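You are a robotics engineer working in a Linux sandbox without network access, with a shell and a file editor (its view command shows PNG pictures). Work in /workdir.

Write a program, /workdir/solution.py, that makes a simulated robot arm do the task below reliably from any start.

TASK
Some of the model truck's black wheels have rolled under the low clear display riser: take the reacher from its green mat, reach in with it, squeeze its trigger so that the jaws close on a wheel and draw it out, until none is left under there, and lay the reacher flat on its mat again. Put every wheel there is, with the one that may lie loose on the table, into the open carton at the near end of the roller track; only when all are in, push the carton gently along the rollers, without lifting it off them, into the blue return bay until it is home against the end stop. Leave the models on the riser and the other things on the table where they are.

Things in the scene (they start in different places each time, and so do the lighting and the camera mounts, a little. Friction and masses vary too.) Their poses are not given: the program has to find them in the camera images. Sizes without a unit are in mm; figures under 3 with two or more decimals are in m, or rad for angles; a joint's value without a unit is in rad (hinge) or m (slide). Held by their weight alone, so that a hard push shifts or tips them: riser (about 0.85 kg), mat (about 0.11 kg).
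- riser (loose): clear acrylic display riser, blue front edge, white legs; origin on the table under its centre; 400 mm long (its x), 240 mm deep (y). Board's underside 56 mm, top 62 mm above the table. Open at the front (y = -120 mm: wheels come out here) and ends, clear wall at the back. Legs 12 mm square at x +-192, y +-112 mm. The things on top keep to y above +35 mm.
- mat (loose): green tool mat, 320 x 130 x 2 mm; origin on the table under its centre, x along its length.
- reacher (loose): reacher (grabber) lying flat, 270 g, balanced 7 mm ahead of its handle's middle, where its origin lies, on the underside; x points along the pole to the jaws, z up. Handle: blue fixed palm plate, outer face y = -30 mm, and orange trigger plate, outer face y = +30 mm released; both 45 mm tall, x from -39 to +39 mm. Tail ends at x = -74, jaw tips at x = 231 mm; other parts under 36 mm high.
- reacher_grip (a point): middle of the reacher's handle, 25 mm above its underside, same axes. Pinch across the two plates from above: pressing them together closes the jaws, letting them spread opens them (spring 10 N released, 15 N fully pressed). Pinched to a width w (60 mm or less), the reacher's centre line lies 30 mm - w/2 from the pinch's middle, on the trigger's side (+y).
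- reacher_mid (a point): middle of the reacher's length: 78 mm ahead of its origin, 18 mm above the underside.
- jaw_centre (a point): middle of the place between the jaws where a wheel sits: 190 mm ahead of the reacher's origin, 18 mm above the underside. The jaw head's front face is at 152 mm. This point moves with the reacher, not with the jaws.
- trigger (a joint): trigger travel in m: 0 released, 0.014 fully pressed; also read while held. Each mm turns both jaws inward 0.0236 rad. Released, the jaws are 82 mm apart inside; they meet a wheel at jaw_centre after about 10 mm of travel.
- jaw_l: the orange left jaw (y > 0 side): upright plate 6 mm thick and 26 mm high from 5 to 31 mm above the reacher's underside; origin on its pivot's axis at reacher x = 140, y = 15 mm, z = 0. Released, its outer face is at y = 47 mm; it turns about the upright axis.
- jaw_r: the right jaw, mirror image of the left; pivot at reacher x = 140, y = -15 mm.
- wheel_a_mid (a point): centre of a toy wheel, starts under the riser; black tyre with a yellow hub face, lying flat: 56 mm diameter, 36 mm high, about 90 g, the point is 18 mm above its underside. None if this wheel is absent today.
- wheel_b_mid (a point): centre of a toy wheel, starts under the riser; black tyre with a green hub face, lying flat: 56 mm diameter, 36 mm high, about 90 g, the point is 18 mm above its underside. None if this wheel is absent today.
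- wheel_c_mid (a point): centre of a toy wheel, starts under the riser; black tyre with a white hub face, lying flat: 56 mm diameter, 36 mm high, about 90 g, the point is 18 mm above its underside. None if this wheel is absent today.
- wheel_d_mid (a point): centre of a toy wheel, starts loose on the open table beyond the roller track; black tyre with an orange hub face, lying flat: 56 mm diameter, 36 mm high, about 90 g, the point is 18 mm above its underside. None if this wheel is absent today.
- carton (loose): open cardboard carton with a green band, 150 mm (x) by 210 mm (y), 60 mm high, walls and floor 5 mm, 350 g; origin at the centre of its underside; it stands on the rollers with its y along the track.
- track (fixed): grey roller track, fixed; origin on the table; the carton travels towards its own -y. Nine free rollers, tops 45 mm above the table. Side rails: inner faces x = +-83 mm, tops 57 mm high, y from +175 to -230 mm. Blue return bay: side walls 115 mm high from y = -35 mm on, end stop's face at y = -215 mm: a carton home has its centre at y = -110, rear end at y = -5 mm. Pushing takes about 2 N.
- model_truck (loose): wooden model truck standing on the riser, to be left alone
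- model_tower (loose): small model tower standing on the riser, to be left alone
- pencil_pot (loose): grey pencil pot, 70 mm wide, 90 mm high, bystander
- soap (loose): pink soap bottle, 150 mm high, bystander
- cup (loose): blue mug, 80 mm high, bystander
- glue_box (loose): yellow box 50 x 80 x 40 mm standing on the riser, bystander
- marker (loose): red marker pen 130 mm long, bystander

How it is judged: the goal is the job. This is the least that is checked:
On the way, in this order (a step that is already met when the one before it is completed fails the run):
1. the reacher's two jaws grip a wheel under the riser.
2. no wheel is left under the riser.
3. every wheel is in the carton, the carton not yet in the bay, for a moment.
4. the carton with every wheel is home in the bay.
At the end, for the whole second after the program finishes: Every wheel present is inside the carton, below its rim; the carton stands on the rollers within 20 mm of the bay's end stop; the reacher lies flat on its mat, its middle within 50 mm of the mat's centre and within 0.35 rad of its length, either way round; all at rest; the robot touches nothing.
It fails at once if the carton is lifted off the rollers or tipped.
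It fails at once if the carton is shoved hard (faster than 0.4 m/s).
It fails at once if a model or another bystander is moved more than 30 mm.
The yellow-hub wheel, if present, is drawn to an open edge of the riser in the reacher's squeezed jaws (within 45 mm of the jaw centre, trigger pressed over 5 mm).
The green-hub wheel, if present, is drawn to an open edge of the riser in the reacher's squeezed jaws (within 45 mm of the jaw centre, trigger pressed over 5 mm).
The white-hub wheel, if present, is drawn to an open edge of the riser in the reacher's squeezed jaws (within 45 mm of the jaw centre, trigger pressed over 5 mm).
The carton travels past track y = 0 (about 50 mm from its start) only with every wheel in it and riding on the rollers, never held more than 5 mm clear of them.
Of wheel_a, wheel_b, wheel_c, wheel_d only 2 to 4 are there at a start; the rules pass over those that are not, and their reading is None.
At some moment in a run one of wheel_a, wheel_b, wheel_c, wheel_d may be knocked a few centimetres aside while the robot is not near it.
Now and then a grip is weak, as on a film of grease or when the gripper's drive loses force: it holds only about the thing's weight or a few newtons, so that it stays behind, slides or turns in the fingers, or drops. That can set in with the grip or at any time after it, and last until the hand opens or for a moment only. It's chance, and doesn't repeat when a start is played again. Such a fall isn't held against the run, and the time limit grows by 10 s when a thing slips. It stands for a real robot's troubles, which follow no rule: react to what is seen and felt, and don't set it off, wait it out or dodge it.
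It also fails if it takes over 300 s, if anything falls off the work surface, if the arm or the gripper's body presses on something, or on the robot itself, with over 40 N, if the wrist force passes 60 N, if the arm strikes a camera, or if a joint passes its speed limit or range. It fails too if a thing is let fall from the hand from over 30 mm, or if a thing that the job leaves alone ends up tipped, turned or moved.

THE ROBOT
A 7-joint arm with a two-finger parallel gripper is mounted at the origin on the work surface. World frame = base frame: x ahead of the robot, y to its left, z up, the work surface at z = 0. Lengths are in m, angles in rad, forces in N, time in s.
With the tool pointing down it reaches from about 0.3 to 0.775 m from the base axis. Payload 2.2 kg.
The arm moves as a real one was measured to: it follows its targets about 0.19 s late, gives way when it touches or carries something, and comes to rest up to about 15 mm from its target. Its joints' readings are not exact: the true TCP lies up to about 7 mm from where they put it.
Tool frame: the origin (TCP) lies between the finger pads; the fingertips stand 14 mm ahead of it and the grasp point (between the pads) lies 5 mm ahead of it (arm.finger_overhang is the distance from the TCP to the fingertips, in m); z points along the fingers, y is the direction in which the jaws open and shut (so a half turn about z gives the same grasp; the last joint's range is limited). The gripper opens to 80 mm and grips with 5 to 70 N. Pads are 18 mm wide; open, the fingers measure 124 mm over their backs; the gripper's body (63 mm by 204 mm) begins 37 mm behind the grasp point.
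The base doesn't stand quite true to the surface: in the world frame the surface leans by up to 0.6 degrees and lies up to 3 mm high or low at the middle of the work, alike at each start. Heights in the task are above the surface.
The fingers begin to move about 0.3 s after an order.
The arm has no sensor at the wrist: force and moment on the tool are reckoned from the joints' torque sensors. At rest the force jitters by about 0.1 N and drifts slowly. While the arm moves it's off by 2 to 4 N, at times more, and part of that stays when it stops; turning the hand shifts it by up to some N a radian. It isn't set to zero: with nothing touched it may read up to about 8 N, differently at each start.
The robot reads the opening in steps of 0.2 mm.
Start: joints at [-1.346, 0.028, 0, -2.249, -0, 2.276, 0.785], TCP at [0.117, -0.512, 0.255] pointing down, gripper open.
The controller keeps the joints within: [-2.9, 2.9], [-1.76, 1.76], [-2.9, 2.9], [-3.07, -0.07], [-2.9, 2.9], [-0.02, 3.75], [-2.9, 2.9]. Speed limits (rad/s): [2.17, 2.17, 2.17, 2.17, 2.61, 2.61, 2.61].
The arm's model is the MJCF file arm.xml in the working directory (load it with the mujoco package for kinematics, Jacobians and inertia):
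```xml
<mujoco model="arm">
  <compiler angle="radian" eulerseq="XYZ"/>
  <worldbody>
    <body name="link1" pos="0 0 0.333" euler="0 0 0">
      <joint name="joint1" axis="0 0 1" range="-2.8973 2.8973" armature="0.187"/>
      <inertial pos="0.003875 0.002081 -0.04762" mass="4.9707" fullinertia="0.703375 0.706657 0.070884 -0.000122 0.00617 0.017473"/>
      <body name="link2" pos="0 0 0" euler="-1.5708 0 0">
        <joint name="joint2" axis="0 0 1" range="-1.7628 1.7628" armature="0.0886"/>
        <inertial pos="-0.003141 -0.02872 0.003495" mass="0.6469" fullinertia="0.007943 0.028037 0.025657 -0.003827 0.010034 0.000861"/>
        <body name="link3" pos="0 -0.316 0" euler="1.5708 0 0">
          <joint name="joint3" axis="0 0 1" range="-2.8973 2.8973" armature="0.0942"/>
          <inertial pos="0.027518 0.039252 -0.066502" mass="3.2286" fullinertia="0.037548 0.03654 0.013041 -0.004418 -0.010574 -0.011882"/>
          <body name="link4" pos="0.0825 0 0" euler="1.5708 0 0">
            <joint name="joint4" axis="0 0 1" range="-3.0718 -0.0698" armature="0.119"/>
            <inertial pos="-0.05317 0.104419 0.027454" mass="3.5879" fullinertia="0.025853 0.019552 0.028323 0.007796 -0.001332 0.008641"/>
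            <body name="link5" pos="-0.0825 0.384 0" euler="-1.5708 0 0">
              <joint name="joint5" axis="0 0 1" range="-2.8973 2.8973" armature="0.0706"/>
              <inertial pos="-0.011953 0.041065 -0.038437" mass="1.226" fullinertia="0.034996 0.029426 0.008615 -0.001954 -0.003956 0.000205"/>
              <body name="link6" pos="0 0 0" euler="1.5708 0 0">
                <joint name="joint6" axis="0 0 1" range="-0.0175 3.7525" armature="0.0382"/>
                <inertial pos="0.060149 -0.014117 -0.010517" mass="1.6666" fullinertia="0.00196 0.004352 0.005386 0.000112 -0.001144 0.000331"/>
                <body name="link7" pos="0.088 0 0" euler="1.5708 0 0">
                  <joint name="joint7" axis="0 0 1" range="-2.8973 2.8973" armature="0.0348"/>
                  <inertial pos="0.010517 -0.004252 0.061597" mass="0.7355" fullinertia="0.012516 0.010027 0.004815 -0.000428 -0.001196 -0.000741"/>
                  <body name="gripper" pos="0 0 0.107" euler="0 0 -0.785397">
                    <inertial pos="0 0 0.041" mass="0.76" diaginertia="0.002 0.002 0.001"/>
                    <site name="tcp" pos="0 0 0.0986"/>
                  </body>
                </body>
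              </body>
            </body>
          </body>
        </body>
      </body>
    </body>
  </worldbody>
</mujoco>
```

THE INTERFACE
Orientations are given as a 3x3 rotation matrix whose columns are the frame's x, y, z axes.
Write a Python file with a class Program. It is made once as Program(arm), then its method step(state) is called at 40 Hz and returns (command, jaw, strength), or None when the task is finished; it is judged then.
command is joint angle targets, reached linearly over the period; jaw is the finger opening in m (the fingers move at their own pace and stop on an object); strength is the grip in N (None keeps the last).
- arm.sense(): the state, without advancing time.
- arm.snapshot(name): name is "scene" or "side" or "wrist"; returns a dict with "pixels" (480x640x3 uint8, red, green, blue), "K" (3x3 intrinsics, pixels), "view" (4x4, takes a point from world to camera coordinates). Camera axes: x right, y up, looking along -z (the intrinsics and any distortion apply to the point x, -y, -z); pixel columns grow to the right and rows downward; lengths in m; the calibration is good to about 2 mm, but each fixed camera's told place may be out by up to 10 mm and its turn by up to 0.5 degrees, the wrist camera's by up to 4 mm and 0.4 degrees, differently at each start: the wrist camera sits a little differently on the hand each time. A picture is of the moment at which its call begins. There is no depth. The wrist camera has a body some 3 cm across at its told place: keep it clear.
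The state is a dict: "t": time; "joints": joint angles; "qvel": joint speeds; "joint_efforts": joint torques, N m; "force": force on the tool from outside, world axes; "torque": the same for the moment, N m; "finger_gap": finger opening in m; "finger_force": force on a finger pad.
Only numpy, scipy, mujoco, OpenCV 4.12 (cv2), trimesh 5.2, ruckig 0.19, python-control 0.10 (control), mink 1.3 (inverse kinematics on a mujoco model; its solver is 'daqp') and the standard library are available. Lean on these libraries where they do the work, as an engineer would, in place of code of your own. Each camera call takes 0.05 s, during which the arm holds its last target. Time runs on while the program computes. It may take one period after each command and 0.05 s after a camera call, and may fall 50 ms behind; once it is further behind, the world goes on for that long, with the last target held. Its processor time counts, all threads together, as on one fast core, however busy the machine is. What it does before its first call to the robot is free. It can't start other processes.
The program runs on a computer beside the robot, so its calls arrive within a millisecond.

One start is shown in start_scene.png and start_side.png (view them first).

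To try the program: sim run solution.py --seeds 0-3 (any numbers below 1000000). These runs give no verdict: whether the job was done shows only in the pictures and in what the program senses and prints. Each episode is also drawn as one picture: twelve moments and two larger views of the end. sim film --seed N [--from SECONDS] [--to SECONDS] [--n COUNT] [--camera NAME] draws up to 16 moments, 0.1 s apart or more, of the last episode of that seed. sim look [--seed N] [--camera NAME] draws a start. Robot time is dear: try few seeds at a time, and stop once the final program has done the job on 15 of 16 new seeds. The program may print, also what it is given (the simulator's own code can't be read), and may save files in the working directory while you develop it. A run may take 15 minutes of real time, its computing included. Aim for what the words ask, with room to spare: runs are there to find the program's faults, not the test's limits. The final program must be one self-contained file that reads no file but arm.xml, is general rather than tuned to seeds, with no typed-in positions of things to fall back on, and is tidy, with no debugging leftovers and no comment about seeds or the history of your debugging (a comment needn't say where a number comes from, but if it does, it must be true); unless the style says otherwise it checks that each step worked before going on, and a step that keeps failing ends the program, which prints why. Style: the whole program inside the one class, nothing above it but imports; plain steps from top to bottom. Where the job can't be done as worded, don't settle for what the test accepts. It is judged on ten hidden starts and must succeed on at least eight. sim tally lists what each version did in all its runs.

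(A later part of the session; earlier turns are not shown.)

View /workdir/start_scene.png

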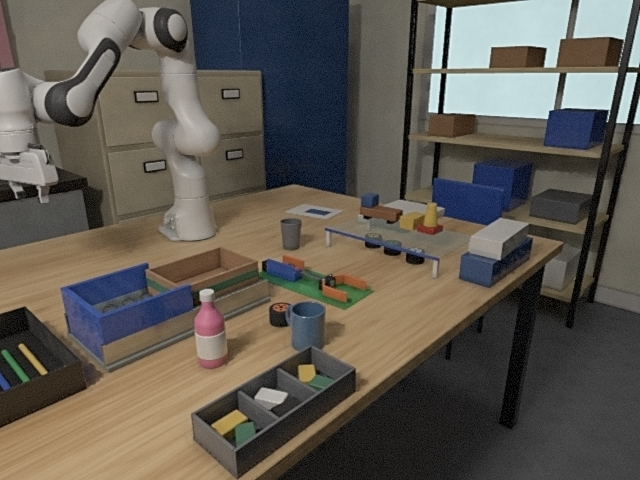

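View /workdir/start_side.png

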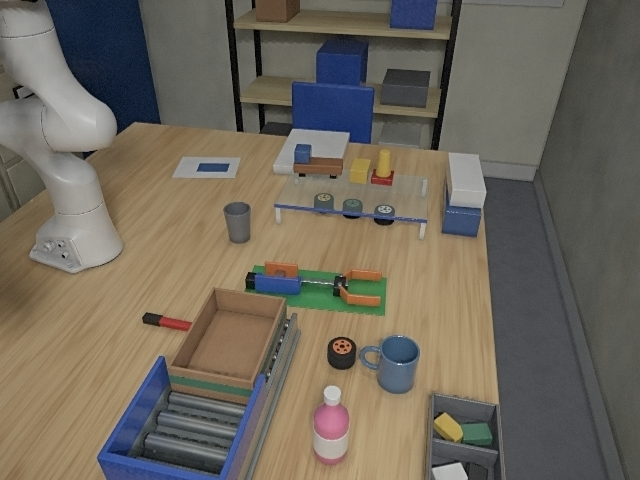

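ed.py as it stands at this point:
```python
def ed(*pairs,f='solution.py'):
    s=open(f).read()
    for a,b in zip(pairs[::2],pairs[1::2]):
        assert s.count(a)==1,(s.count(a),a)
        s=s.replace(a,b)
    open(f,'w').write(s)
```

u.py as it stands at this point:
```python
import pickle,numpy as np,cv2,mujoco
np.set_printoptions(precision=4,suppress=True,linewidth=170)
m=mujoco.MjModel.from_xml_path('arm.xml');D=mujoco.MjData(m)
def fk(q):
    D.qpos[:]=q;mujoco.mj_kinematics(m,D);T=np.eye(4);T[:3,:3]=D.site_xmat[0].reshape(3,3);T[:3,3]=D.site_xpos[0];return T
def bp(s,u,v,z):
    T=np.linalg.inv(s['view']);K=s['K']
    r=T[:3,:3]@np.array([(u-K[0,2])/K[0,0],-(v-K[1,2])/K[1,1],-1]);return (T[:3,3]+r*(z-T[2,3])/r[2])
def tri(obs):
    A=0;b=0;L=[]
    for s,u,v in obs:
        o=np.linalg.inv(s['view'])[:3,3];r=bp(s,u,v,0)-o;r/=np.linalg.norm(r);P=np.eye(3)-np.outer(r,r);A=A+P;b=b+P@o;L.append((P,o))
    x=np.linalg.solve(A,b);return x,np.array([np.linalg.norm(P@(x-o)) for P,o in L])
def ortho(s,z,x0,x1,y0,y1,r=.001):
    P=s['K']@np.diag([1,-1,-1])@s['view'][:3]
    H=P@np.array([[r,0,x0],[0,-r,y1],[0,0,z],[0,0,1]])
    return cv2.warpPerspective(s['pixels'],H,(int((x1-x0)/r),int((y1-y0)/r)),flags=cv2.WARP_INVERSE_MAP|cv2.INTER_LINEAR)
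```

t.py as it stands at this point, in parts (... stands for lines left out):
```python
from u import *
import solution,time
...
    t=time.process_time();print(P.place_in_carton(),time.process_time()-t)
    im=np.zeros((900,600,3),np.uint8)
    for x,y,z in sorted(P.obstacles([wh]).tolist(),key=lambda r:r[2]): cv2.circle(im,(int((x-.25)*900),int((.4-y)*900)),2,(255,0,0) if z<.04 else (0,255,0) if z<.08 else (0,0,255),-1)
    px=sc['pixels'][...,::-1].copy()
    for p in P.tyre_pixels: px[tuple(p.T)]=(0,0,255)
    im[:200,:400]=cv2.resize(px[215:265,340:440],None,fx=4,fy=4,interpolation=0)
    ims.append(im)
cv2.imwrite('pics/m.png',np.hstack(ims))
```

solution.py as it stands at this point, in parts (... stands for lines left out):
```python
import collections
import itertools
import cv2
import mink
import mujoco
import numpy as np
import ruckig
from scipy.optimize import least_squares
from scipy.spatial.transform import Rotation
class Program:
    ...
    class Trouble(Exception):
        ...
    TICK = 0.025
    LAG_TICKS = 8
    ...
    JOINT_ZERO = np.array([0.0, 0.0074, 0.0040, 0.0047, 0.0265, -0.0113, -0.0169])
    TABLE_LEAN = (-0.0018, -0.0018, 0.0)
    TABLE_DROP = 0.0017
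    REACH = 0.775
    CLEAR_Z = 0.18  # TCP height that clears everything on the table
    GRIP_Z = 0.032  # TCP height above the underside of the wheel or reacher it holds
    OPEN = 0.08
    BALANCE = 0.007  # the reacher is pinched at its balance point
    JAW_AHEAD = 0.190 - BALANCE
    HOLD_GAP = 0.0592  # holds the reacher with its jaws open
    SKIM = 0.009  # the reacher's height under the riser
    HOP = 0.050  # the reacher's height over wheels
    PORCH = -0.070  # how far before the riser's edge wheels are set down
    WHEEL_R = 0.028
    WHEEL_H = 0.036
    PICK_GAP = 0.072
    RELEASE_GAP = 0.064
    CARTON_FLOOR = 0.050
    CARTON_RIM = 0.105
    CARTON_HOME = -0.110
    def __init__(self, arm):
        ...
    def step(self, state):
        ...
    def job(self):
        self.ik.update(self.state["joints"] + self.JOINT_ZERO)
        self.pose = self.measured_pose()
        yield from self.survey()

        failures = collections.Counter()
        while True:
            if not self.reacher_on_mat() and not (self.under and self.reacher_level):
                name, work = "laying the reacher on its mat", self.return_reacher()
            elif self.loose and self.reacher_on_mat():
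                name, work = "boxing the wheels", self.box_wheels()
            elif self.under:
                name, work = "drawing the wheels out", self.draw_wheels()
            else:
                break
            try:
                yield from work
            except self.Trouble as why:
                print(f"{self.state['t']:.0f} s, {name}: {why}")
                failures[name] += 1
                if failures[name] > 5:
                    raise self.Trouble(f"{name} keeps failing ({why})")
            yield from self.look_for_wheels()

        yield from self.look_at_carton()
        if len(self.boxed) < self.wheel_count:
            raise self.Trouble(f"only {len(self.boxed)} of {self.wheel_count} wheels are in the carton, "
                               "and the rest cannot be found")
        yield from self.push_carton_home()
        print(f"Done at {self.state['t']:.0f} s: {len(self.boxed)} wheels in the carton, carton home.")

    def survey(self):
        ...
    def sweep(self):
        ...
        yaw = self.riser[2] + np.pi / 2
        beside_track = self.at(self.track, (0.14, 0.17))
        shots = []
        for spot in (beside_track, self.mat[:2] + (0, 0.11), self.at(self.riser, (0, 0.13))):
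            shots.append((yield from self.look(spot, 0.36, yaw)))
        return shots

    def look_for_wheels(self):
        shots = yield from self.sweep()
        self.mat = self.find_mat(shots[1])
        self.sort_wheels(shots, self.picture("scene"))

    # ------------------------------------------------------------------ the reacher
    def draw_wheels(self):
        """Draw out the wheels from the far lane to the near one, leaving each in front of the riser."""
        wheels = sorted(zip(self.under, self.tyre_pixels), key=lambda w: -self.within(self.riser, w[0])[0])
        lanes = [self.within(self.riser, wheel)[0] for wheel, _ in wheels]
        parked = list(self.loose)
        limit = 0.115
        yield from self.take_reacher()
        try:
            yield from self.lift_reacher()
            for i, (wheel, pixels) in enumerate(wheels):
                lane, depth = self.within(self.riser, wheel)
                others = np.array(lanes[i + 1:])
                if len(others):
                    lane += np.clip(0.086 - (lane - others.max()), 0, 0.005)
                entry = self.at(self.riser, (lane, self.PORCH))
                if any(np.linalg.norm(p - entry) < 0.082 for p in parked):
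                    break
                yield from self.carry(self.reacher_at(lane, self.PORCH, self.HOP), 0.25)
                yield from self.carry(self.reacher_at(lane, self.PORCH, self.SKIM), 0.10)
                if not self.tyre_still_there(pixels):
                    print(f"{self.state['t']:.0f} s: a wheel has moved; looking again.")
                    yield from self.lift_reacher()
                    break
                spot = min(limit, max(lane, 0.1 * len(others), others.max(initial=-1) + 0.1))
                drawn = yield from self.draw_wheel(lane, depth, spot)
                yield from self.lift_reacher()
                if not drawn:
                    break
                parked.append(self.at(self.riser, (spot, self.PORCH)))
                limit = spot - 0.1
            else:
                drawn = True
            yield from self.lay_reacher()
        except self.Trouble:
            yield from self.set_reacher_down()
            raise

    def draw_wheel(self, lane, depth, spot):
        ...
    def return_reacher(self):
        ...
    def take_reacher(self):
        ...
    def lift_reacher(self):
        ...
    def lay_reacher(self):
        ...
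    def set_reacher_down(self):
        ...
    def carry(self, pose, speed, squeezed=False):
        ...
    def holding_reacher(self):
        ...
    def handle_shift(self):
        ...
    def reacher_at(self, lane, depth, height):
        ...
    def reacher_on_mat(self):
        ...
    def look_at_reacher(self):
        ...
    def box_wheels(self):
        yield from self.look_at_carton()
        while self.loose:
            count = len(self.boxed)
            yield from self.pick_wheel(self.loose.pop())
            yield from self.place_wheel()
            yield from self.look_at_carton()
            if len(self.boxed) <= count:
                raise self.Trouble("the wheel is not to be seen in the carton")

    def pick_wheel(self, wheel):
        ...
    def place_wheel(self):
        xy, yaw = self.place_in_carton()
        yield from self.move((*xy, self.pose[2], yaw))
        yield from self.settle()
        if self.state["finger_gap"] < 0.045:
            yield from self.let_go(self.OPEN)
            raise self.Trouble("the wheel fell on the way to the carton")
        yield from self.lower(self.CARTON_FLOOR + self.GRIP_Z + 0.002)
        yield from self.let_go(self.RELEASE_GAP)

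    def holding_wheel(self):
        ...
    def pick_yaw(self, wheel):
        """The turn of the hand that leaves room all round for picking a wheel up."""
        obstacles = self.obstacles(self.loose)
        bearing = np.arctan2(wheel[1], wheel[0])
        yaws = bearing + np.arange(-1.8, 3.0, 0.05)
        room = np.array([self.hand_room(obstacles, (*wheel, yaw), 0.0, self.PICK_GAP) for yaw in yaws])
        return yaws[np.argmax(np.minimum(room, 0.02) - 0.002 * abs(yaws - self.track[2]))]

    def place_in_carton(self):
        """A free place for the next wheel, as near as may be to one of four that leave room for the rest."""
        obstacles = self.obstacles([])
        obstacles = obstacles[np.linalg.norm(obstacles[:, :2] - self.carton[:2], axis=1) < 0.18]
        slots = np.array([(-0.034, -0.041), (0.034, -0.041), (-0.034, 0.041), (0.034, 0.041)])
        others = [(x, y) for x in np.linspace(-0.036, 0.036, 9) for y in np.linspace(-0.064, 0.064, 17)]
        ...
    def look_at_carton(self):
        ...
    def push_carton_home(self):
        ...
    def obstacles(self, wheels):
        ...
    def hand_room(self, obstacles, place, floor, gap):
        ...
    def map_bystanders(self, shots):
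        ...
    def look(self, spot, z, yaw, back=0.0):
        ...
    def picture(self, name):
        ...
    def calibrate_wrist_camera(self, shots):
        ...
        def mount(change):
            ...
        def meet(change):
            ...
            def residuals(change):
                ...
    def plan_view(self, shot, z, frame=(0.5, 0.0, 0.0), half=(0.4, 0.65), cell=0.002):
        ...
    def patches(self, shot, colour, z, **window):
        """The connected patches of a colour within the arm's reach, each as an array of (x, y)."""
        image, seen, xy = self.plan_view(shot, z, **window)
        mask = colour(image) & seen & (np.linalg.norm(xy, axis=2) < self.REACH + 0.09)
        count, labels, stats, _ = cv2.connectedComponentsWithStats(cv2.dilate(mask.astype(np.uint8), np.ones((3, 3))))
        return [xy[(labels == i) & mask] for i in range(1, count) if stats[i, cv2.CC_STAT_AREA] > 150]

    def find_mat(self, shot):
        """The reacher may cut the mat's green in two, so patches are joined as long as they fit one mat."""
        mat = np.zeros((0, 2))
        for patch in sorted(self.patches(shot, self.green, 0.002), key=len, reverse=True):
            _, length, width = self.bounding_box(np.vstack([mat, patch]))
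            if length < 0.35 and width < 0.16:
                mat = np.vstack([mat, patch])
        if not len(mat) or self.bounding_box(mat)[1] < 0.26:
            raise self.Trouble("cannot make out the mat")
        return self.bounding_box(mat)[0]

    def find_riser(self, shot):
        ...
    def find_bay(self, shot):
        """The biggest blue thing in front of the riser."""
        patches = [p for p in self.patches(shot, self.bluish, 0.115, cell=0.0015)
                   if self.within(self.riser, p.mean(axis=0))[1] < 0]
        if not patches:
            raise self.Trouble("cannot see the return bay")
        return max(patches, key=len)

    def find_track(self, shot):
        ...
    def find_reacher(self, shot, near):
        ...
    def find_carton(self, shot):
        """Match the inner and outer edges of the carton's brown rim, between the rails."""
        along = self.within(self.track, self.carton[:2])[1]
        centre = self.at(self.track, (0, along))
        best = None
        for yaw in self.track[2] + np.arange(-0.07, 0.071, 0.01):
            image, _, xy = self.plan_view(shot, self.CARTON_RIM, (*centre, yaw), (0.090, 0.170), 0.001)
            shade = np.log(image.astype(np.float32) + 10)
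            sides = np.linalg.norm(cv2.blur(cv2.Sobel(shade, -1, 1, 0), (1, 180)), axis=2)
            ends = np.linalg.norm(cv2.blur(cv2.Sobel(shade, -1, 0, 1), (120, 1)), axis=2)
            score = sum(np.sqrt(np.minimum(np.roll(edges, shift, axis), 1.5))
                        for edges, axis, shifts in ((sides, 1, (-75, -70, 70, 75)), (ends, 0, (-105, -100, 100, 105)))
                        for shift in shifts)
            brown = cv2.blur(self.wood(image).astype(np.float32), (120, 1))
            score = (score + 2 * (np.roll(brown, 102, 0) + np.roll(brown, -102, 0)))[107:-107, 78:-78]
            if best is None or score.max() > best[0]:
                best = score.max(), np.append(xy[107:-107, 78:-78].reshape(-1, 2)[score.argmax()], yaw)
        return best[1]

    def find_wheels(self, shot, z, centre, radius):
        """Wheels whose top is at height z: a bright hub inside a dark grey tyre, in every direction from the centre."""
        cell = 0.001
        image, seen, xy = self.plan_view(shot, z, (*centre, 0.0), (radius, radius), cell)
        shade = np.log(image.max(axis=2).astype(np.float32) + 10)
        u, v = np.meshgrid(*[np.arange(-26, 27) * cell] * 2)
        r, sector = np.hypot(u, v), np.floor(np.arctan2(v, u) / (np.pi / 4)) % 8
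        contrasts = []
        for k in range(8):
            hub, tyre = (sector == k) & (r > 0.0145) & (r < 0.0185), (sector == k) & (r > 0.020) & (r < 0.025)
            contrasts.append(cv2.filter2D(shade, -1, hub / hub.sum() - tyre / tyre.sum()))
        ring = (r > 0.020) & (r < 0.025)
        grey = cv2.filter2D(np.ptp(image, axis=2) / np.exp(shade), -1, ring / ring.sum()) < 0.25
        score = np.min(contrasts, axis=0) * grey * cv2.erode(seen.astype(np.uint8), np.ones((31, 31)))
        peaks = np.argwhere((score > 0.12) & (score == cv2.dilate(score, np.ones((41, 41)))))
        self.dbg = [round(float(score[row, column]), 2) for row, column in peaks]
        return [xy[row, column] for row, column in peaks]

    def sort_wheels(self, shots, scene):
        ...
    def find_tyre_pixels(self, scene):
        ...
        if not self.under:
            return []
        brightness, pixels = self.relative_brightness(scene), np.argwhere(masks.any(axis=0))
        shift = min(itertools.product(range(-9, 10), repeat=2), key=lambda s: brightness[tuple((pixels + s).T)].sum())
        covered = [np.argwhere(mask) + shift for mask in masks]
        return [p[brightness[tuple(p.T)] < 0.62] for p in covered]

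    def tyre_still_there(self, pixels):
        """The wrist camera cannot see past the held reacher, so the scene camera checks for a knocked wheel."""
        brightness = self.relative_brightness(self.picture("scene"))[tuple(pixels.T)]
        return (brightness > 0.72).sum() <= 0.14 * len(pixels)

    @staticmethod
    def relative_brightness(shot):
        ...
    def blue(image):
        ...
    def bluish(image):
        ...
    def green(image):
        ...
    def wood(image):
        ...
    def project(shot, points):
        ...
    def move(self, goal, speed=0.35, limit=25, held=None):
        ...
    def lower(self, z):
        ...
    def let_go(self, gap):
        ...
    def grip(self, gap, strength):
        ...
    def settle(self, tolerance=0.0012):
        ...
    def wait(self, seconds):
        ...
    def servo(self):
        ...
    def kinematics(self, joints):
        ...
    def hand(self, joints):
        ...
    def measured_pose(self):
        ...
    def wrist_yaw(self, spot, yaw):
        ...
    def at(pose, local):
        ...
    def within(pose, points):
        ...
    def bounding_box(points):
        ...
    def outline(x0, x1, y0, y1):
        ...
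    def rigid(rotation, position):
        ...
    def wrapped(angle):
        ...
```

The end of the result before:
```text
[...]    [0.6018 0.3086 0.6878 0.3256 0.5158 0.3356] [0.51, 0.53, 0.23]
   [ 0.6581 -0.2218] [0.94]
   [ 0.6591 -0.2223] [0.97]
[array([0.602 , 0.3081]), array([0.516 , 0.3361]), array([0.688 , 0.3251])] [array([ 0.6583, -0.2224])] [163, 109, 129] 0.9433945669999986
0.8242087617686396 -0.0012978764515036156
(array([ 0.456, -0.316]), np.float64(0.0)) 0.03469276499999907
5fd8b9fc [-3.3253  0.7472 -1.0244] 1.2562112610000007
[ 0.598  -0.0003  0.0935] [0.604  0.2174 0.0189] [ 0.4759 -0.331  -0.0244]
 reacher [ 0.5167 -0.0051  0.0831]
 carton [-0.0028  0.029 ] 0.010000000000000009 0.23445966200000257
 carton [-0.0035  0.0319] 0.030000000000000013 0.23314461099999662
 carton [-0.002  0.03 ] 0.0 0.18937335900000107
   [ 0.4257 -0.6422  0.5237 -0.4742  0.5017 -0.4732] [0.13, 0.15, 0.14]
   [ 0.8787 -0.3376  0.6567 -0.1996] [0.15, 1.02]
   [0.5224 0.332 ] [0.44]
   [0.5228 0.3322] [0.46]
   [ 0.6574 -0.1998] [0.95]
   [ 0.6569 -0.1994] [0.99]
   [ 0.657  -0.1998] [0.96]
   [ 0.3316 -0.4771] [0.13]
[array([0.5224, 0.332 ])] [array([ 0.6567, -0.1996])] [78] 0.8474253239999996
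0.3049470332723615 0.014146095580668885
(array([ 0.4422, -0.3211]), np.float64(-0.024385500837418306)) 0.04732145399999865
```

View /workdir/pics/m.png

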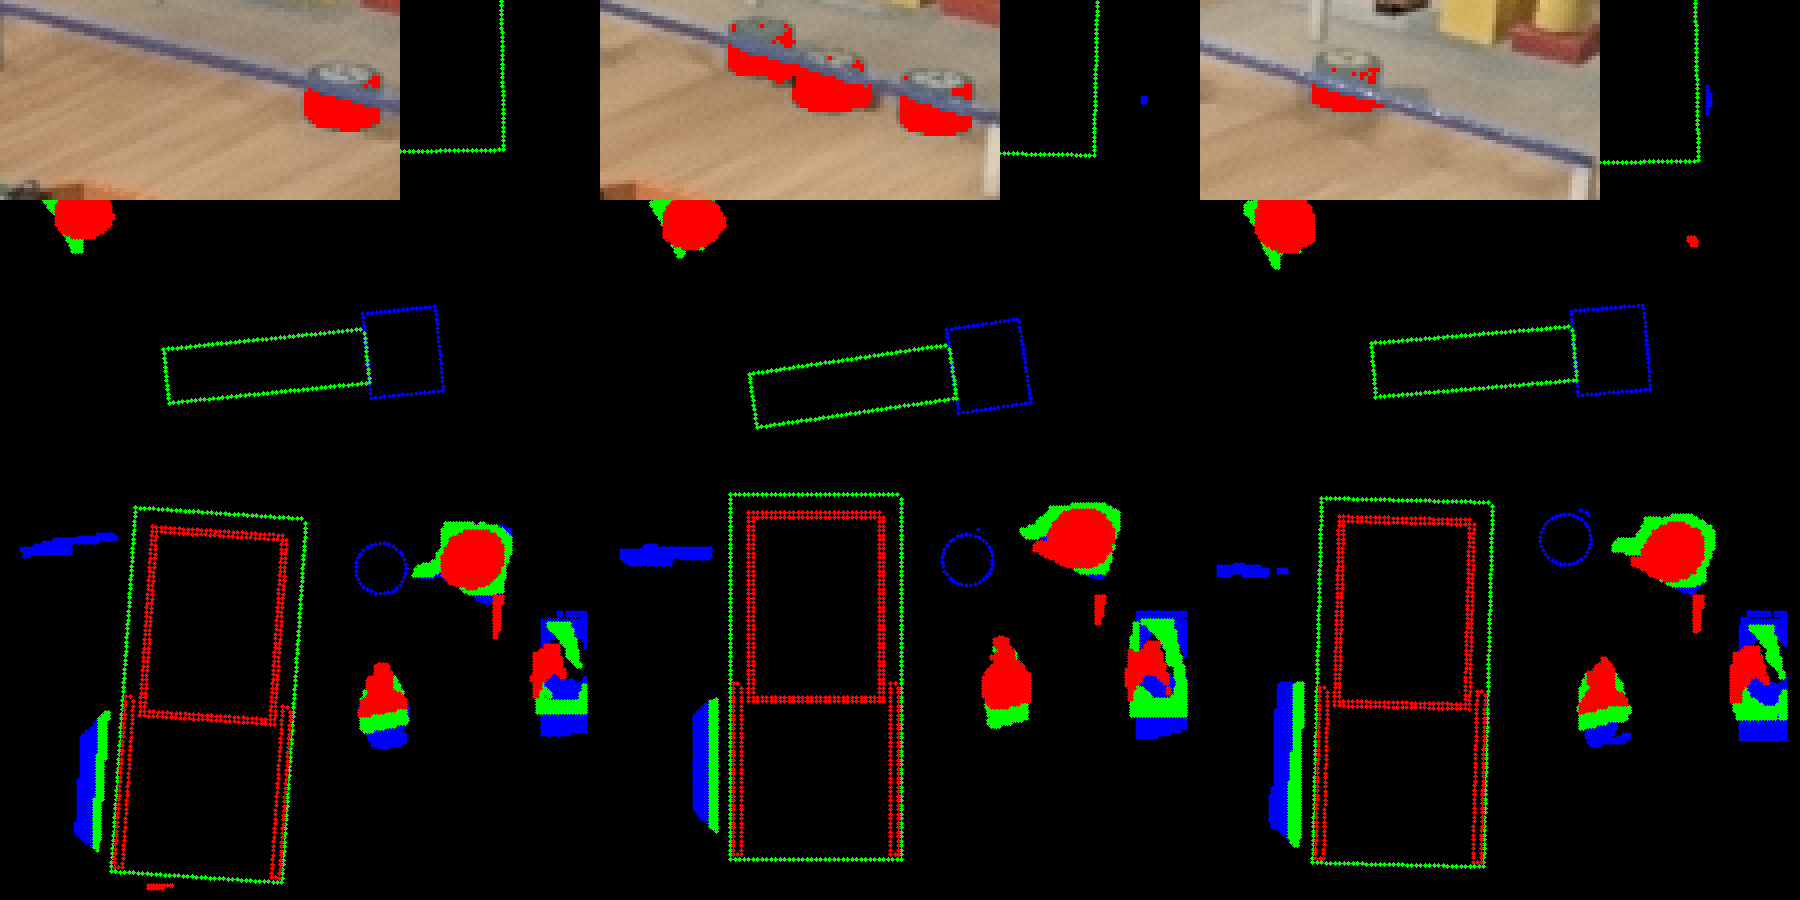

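```bash
cd /workdir; python - <<'E'
from ed import ed
ed('''        self.dbg = [round(float(score[row, column]), 2) for row, column in peaks]
''','',
'''        peaks = np.argwhere((score > 0.12) &''','''        veiled = (abs(self.within(self.riser, xy) - (0, 0.11)) < (0.21, 0.15)).all(axis=2)
        peaks = np.argwhere((score > np.where(veiled, 0.1, 0.3)) &''',
'np.roll(edges, shift, axis), 1.5)','np.roll(edges, shift, axis), 3.0)',
'''        """The reacher may cut the mat's green in two, so patches are joined as long as they fit one mat."""
        mat = np.zeros((0, 2))
        for patch in sorted(self.patches(shot, self.green, 0.002), key=len, reverse=True):
            _, length, width = self.bounding_box(np.vstack([mat, patch]))
            if length < 0.35 and width < 0.16:
                mat = np.vstack([mat, patch])
''','''        mat = self.joined(self.patches(shot, self.green, 0.002), 0.35, 0.16)
''',
'''    def find_mat(self, shot):''','''    def joined(self, patches, length, width):
        """The biggest patch, with all the others that fit into a rectangle of this size together with it."""
        whole = np.zeros((0, 2))
        for patch in sorted(patches, key=len, reverse=True):
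            both = np.vstack([whole, patch])
            if np.less(self.bounding_box(both)[1:], (length, width)).all():
                whole = both
        return whole

    def find_mat(self, shot):''',
'''        patches = [p for p in self.patches(shot, self.bluish, 0.115, cell=0.0015)
                   if self.within(self.riser, p.mean(axis=0))[1] < 0]
        if not patches:
            raise self.Trouble("cannot see the return bay")
        return max(patches, key=len)
''','''        bay = self.joined([p for p in self.patches(shot, self.blue, 0.115, cell=0.0015)
                           if self.within(self.riser, p.mean(axis=0))[1] < 0], 0.28, 0.24)
        if not len(bay):
            raise self.Trouble("cannot see the return bay")
        return bay
''')
E
cat > devtail.py <<'E'

import pickle, zlib, sys, traceback
Base=Program
class Program(Base):
    def __init__(s,arm):
        super().__init__(arm); s.log=[]; s.shots=[]; s.ev=[]
    def note(s,*a):
        s.ev.append(('%6.1f '%s.state['t'])+' '.join(str(np.round(x,4)) if not isinstance(x,str) else x for x in a))
    def picture(s,name):
        d=super().picture(name); d['t']=s.state['t']; d['name']=name; d['q']=s.state['joints']; d['by']=sys._getframe(1).f_code.co_name
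        s.shots.append(d); return d
    def step(s,st):
        try: r=super().step(st)
        except Exception: traceback.print_exc(file=sys.stdout); r=None
        if hasattr(s,'pose'): s.log.append((st,s.pose.copy(),s.jaw,s.strength,s.bias.copy()))
        if r is None:
            d=s.shots[0];n='d/run_%08x.pkl'%zlib.crc32(d['K'].tobytes()+d['view'].tobytes());print(n)
            keep={k:v for k,v in vars(s).items() if isinstance(v,(np.ndarray,int,float,bool)) or k in('under','loose','boxed')}
            pickle.dump(dict(log=s.log,shots=s.shots,ev=s.ev,v=keep),open(n,'wb'))
        return r
def wrapg(n):
    f=getattr(Base,n)
    def g(s,*a,**k):
        s.note(n,*[x for x in a if not(isinstance(x,np.ndarray) and x.size>8)]); r=yield from f(s,*a,**k)
        if n=='grip': s.note('   gap/force',r,s.state['finger_force'])
        if n=='look_at_carton': s.note('   carton',s.within(s.track,s.carton[:2]),s.carton[2]-s.track[2],'boxed',[s.within(s.carton,w) for w in s.boxed])
        if n in('survey','look_for_wheels'): s.note('   mat',s.mat,'riser',s.riser,'track',s.track,'under',*[s.within(s.riser,w) for w in s.under],'loose',*s.loose)
        return r
    setattr(Program,n,g)
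for n in 'survey look_for_wheels draw_wheel take_reacher lay_reacher set_reacher_down pick_wheel place_wheel look_at_carton push_carton_home grip'.split(): wrapg(n)
def wrapf(n):
    f=getattr(Base,n)
    def g(s,*a,**k):
        r=f(s,*a,**k)
        if n=='pick_yaw': s.note('   yaw',r,'room',s.hand_room(s.obstacles(s.loose),(*a[0],r),0,s.PICK_GAP))
        elif n=='tyre_still_there': s.note('   tyre',(s.relative_brightness(s.shots[-1])[tuple(a[0].T)]>.72).mean(),len(a[0]))
        elif n=='place_in_carton': s.note('   slot',s.within(s.carton,r[0]),r[1])
        else: s.note('  ',n,r)
        return r
    setattr(Program,n,g)
for n in 'handle_shift find_reacher pick_yaw tyre_still_there place_in_carton'.split(): wrapf(n)
E
cat > go.sh <<'E'
cat solution.py devtail.py > dev.py; sim run dev.py --seeds $1
E
cat > ev.py <<'E'
import pickle,sys
for f in sys.argv[1:]: print('\n'.join(e.replace('\n','') for e in pickle.load(open(f'd/run_{f}.pkl','rb'))['ev']))
E
time bash go.sh 3; python ev.py 317b2f29
```

```text
seed 3: ran (183.71 s, 4.96 s of it while the program computed)
  peaks (forces smoothed over 0.04 s; joint_speed as a share of its limit): {'wrist_N': 10.43, 'joint_speed': 0.77}
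  printed:
    3 wheels under the riser, 1 loose.
    Done at 182 s: 4 wheels in the carton, carton home.
    d/run_317b2f29.pkl
seed 3 drawn, picture: /workdir/pics/film_19_3.png
1 run
   0.0 survey
  13.7    find_reacher [ 0.4951 -0.0341  0.1442]
  13.7    mat [ 0.5685 -0.0239  0.1057] riser [ 0.599   0.2316 -0.0222] track [ 0.4893 -0.3257  0.    ] under [0.001  0.0765] [0.0866 0.0954] [-0.0856  0.1026] loose [ 0.6583 -0.222 ]
  13.7 look_at_carton
  16.8    carton [0.0002 0.034 ] 0.01 boxed []
  16.8 pick_wheel [ 0.6583 -0.222 ]
  16.8    yaw 0.1248 room 0.0028
  18.8    yaw 0.3252 room 0.0028
  24.0 grip 0.04 30
  24.6    gap/force 0.0554 29.9996
  26.0 place_wheel
  26.0    slot [-0.034 -0.041] 0.01
  29.5 grip 0.064 20
  30.2    gap/force 0.064 0.0
  31.2 look_at_carton
  32.9    carton [0.    0.032] 0.01 boxed [[-0.0334 -0.0397]]
  32.9 look_for_wheels
  38.6    mat [ 0.5685 -0.024   0.1049] riser [ 0.599   0.2316 -0.0222] track [ 0.4893 -0.3257  0.    ] under [0.0011 0.0762] [0.0867 0.0951] [-0.0855  0.1023] loose
  38.6 take_reacher
  41.2    find_reacher [ 0.4868 -0.035   0.1419]
  46.0 grip 0.0592 20
  46.8    gap/force 0.0594 10.9389
  48.7    handle_shift 0.9726
  52.0    handle_shift 9.3861
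  53.6    handle_shift 8.0483
  53.6    tyre 0.0082 122
  53.6 draw_wheel 0.0871 0.0951 0.115
  55.9    handle_shift 9.1481
  55.9 grip 0.04 28
  56.6    gap/force 0.0476 27.9942
  60.9 grip 0.0592 20
  61.6    gap/force 0.0594 10.6375
  63.7    handle_shift 9.3145
  65.5    handle_shift 8.7814
  67.7    handle_shift 5.7917
  67.7    tyre 0.0252 159
  67.7 draw_wheel 0.0011 0.0762 0.015
  69.9    handle_shift 7.7836
  69.9 grip 0.04 28
  70.6    gap/force 0.0476 27.9936
  74.0 grip 0.0592 20
  74.7    gap/force 0.0594 10.6359
  76.7    handle_shift 7.8164
  78.4    handle_shift 6.3727
  80.5    handle_shift 5.2058
  80.5    tyre 0.1161 112
  80.5 draw_wheel -0.0855 0.1023 -0.085
  82.9    handle_shift 15.0165
  82.9 grip 0.04 28
  83.6    gap/force 0.0476 27.9948
  86.6 grip 0.0592 20
  87.3    gap/force 0.0594 10.636
  89.2    handle_shift 6.5844
  89.2 lay_reacher
  91.5    handle_shift 0.5785
  91.5 set_reacher_down
  94.0 grip 0.08 20
  94.8    gap/force 0.08 0.0
  97.6    find_reacher [ 0.4901 -0.0314  0.1053]
  97.6 look_for_wheels
 103.3    mat [ 0.5683 -0.0239  0.1045] riser [ 0.599   0.2316 -0.0222] track [ 0.4893 -0.3257  0.    ] under loose [0.6076 0.1553] [0.5056 0.1573] [0.7096 0.1523]
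 103.3 look_at_carton
 106.9    carton [-0.     0.034] 0.01 boxed [[-0.0408  0.0194]]
 106.9 pick_wheel [0.7096 0.1523]
 106.9    yaw 1.3614 room 0.0204
 110.0    yaw 1.413 room 0.0201
 114.6 grip 0.04 30
 115.3    gap/force 0.0554 30.0
 116.6 place_wheel
 116.6    slot [ 0.034 -0.041] 0.01
 121.3 grip 0.064 20
 122.0    gap/force 0.064 0.0
 123.0 look_at_carton
 124.9    carton [0.    0.033] 0.01 boxed [[ 0.0346 -0.0403] [-0.0408  0.0204]]
 124.9 pick_wheel [0.5056 0.1573]
 124.9    yaw -1.3485 room 0.0127
 127.5    yaw -1.3485 room 0.0127
 132.2 grip 0.04 30
 132.9    gap/force 0.0554 30.0002
 134.2 place_wheel
 134.2    slot [0.034 0.041] 0.01
 138.6 grip 0.064 20
 139.2    gap/force 0.064 0.0
 140.3 look_at_carton
 142.1    carton [0.    0.033] 0.01 boxed [[ 0.0346 -0.0403] [-0.0408  0.0204] [ 0.0344  0.0407]]
 142.1 pick_wheel [0.6076 0.1553]
 142.1    yaw 1.3502 room 0.0211
 144.7    yaw 1.3517 room 0.0208
 149.3 grip 0.04 30
 150.0    gap/force 0.0554 29.9998
 151.3 place_wheel
 151.3    slot [-0.018 -0.048] 0.01
 156.0 grip 0.064 20
 156.7    gap/force 0.064 1.2378
 157.8 look_at_carton
 159.5    carton [0.   0.03] 0.0 boxed [[-0.018 -0.049] [ 0.038 -0.041] [-0.042  0.023] [ 0.034  0.04 ]]
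 159.5 look_for_wheels
 165.1    mat [ 0.5684 -0.0239  0.1049] riser [ 0.599   0.2316 -0.0222] track [ 0.4893 -0.3257  0.    ] under loose
 165.1 look_at_carton
 168.5    carton [0.   0.03] 0.01 boxed [[-0.0185 -0.0488] [ 0.0376 -0.0414] [-0.0418  0.0234] [ 0.0344  0.0397]]
 168.5 push_carton_home
 179.7 look_at_carton
 181.9    carton [ 0.001  -0.1074] 0.0 boxed [[-0.018 -0.049] [ 0.037 -0.041] [-0.042  0.023] [ 0.034  0.04 ]]

real	4m51.237s
user	0m0.060s
sys	0m0.015s
```

View /workdir/pics/film_19_3.png

```bash
cd /workdir; cat > pl.py <<'E'
from u import *
import sys,solution
import matplotlib;matplotlib.use('Agg');import matplotlib.pyplot as plt
P=solution.Program(None)
r=pickle.load(open(f'd/run_{sys.argv[1]}.pkl','rb'));a,b=map(float,sys.argv[2:4])
l=[x for x in r['log'] if a<=x[0]['t']<=b];t=np.array([x[0]['t'] for x in l]);H=np.array([P.hand(x[0]['joints']) for x in l]);C=np.array([x[1] for x in l])
f,ax=plt.subplots(5,1,figsize=(19,11),sharex=True)
ax[0].plot(t,H[:,:3,3]-[.5,0,0]);ax[1].plot(t[8:],(H[8:,:3,3]-C[:-8,:3])*1000);ax[2].plot(t,H[:,2,:2]*1000);ax[2].plot(t[8:],P.wrapped(np.arctan2(H[8:,1,0],H[8:,0,0])-C[:-8,3])*1000);ax[3].plot(t,[x[0]['force'] for x in l]);ax[4].plot(t,[(x[0]['finger_gap']*1000,x[0]['finger_force']) for x in l])
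for x in ax:x.grid()
plt.tight_layout();plt.savefig('pics/m.png')
E
cat > sh.py <<'E'
from u import *
import sys
r=pickle.load(open(f'd/run_{sys.argv[1]}.pkl','rb'));a,b=map(float,sys.argv[2:4])
ims=[]
for s in r['shots']:
    if a<=s['t']<=b:
        im=cv2.resize(s['pixels'][...,::-1],(480,360),interpolation=cv2.INTER_AREA);cv2.putText(im,'%.1f %s'%(s['t'],s['by']),(5,20),0,.6,(0,0,255),2);ims.append(im)
ims=ims[:16]
while len(ims)%4: ims.append(ims[0]*0)
cv2.imwrite('pics/m2.png',np.vstack([np.hstack(ims[i:i+4]) for i in range(0,len(ims),4)]))
E
python pl.py 317b2f29 40 96; python sh.py 317b2f29 40 82
```

View /workdir/pics/m.png

View /workdir/pics/m2.png

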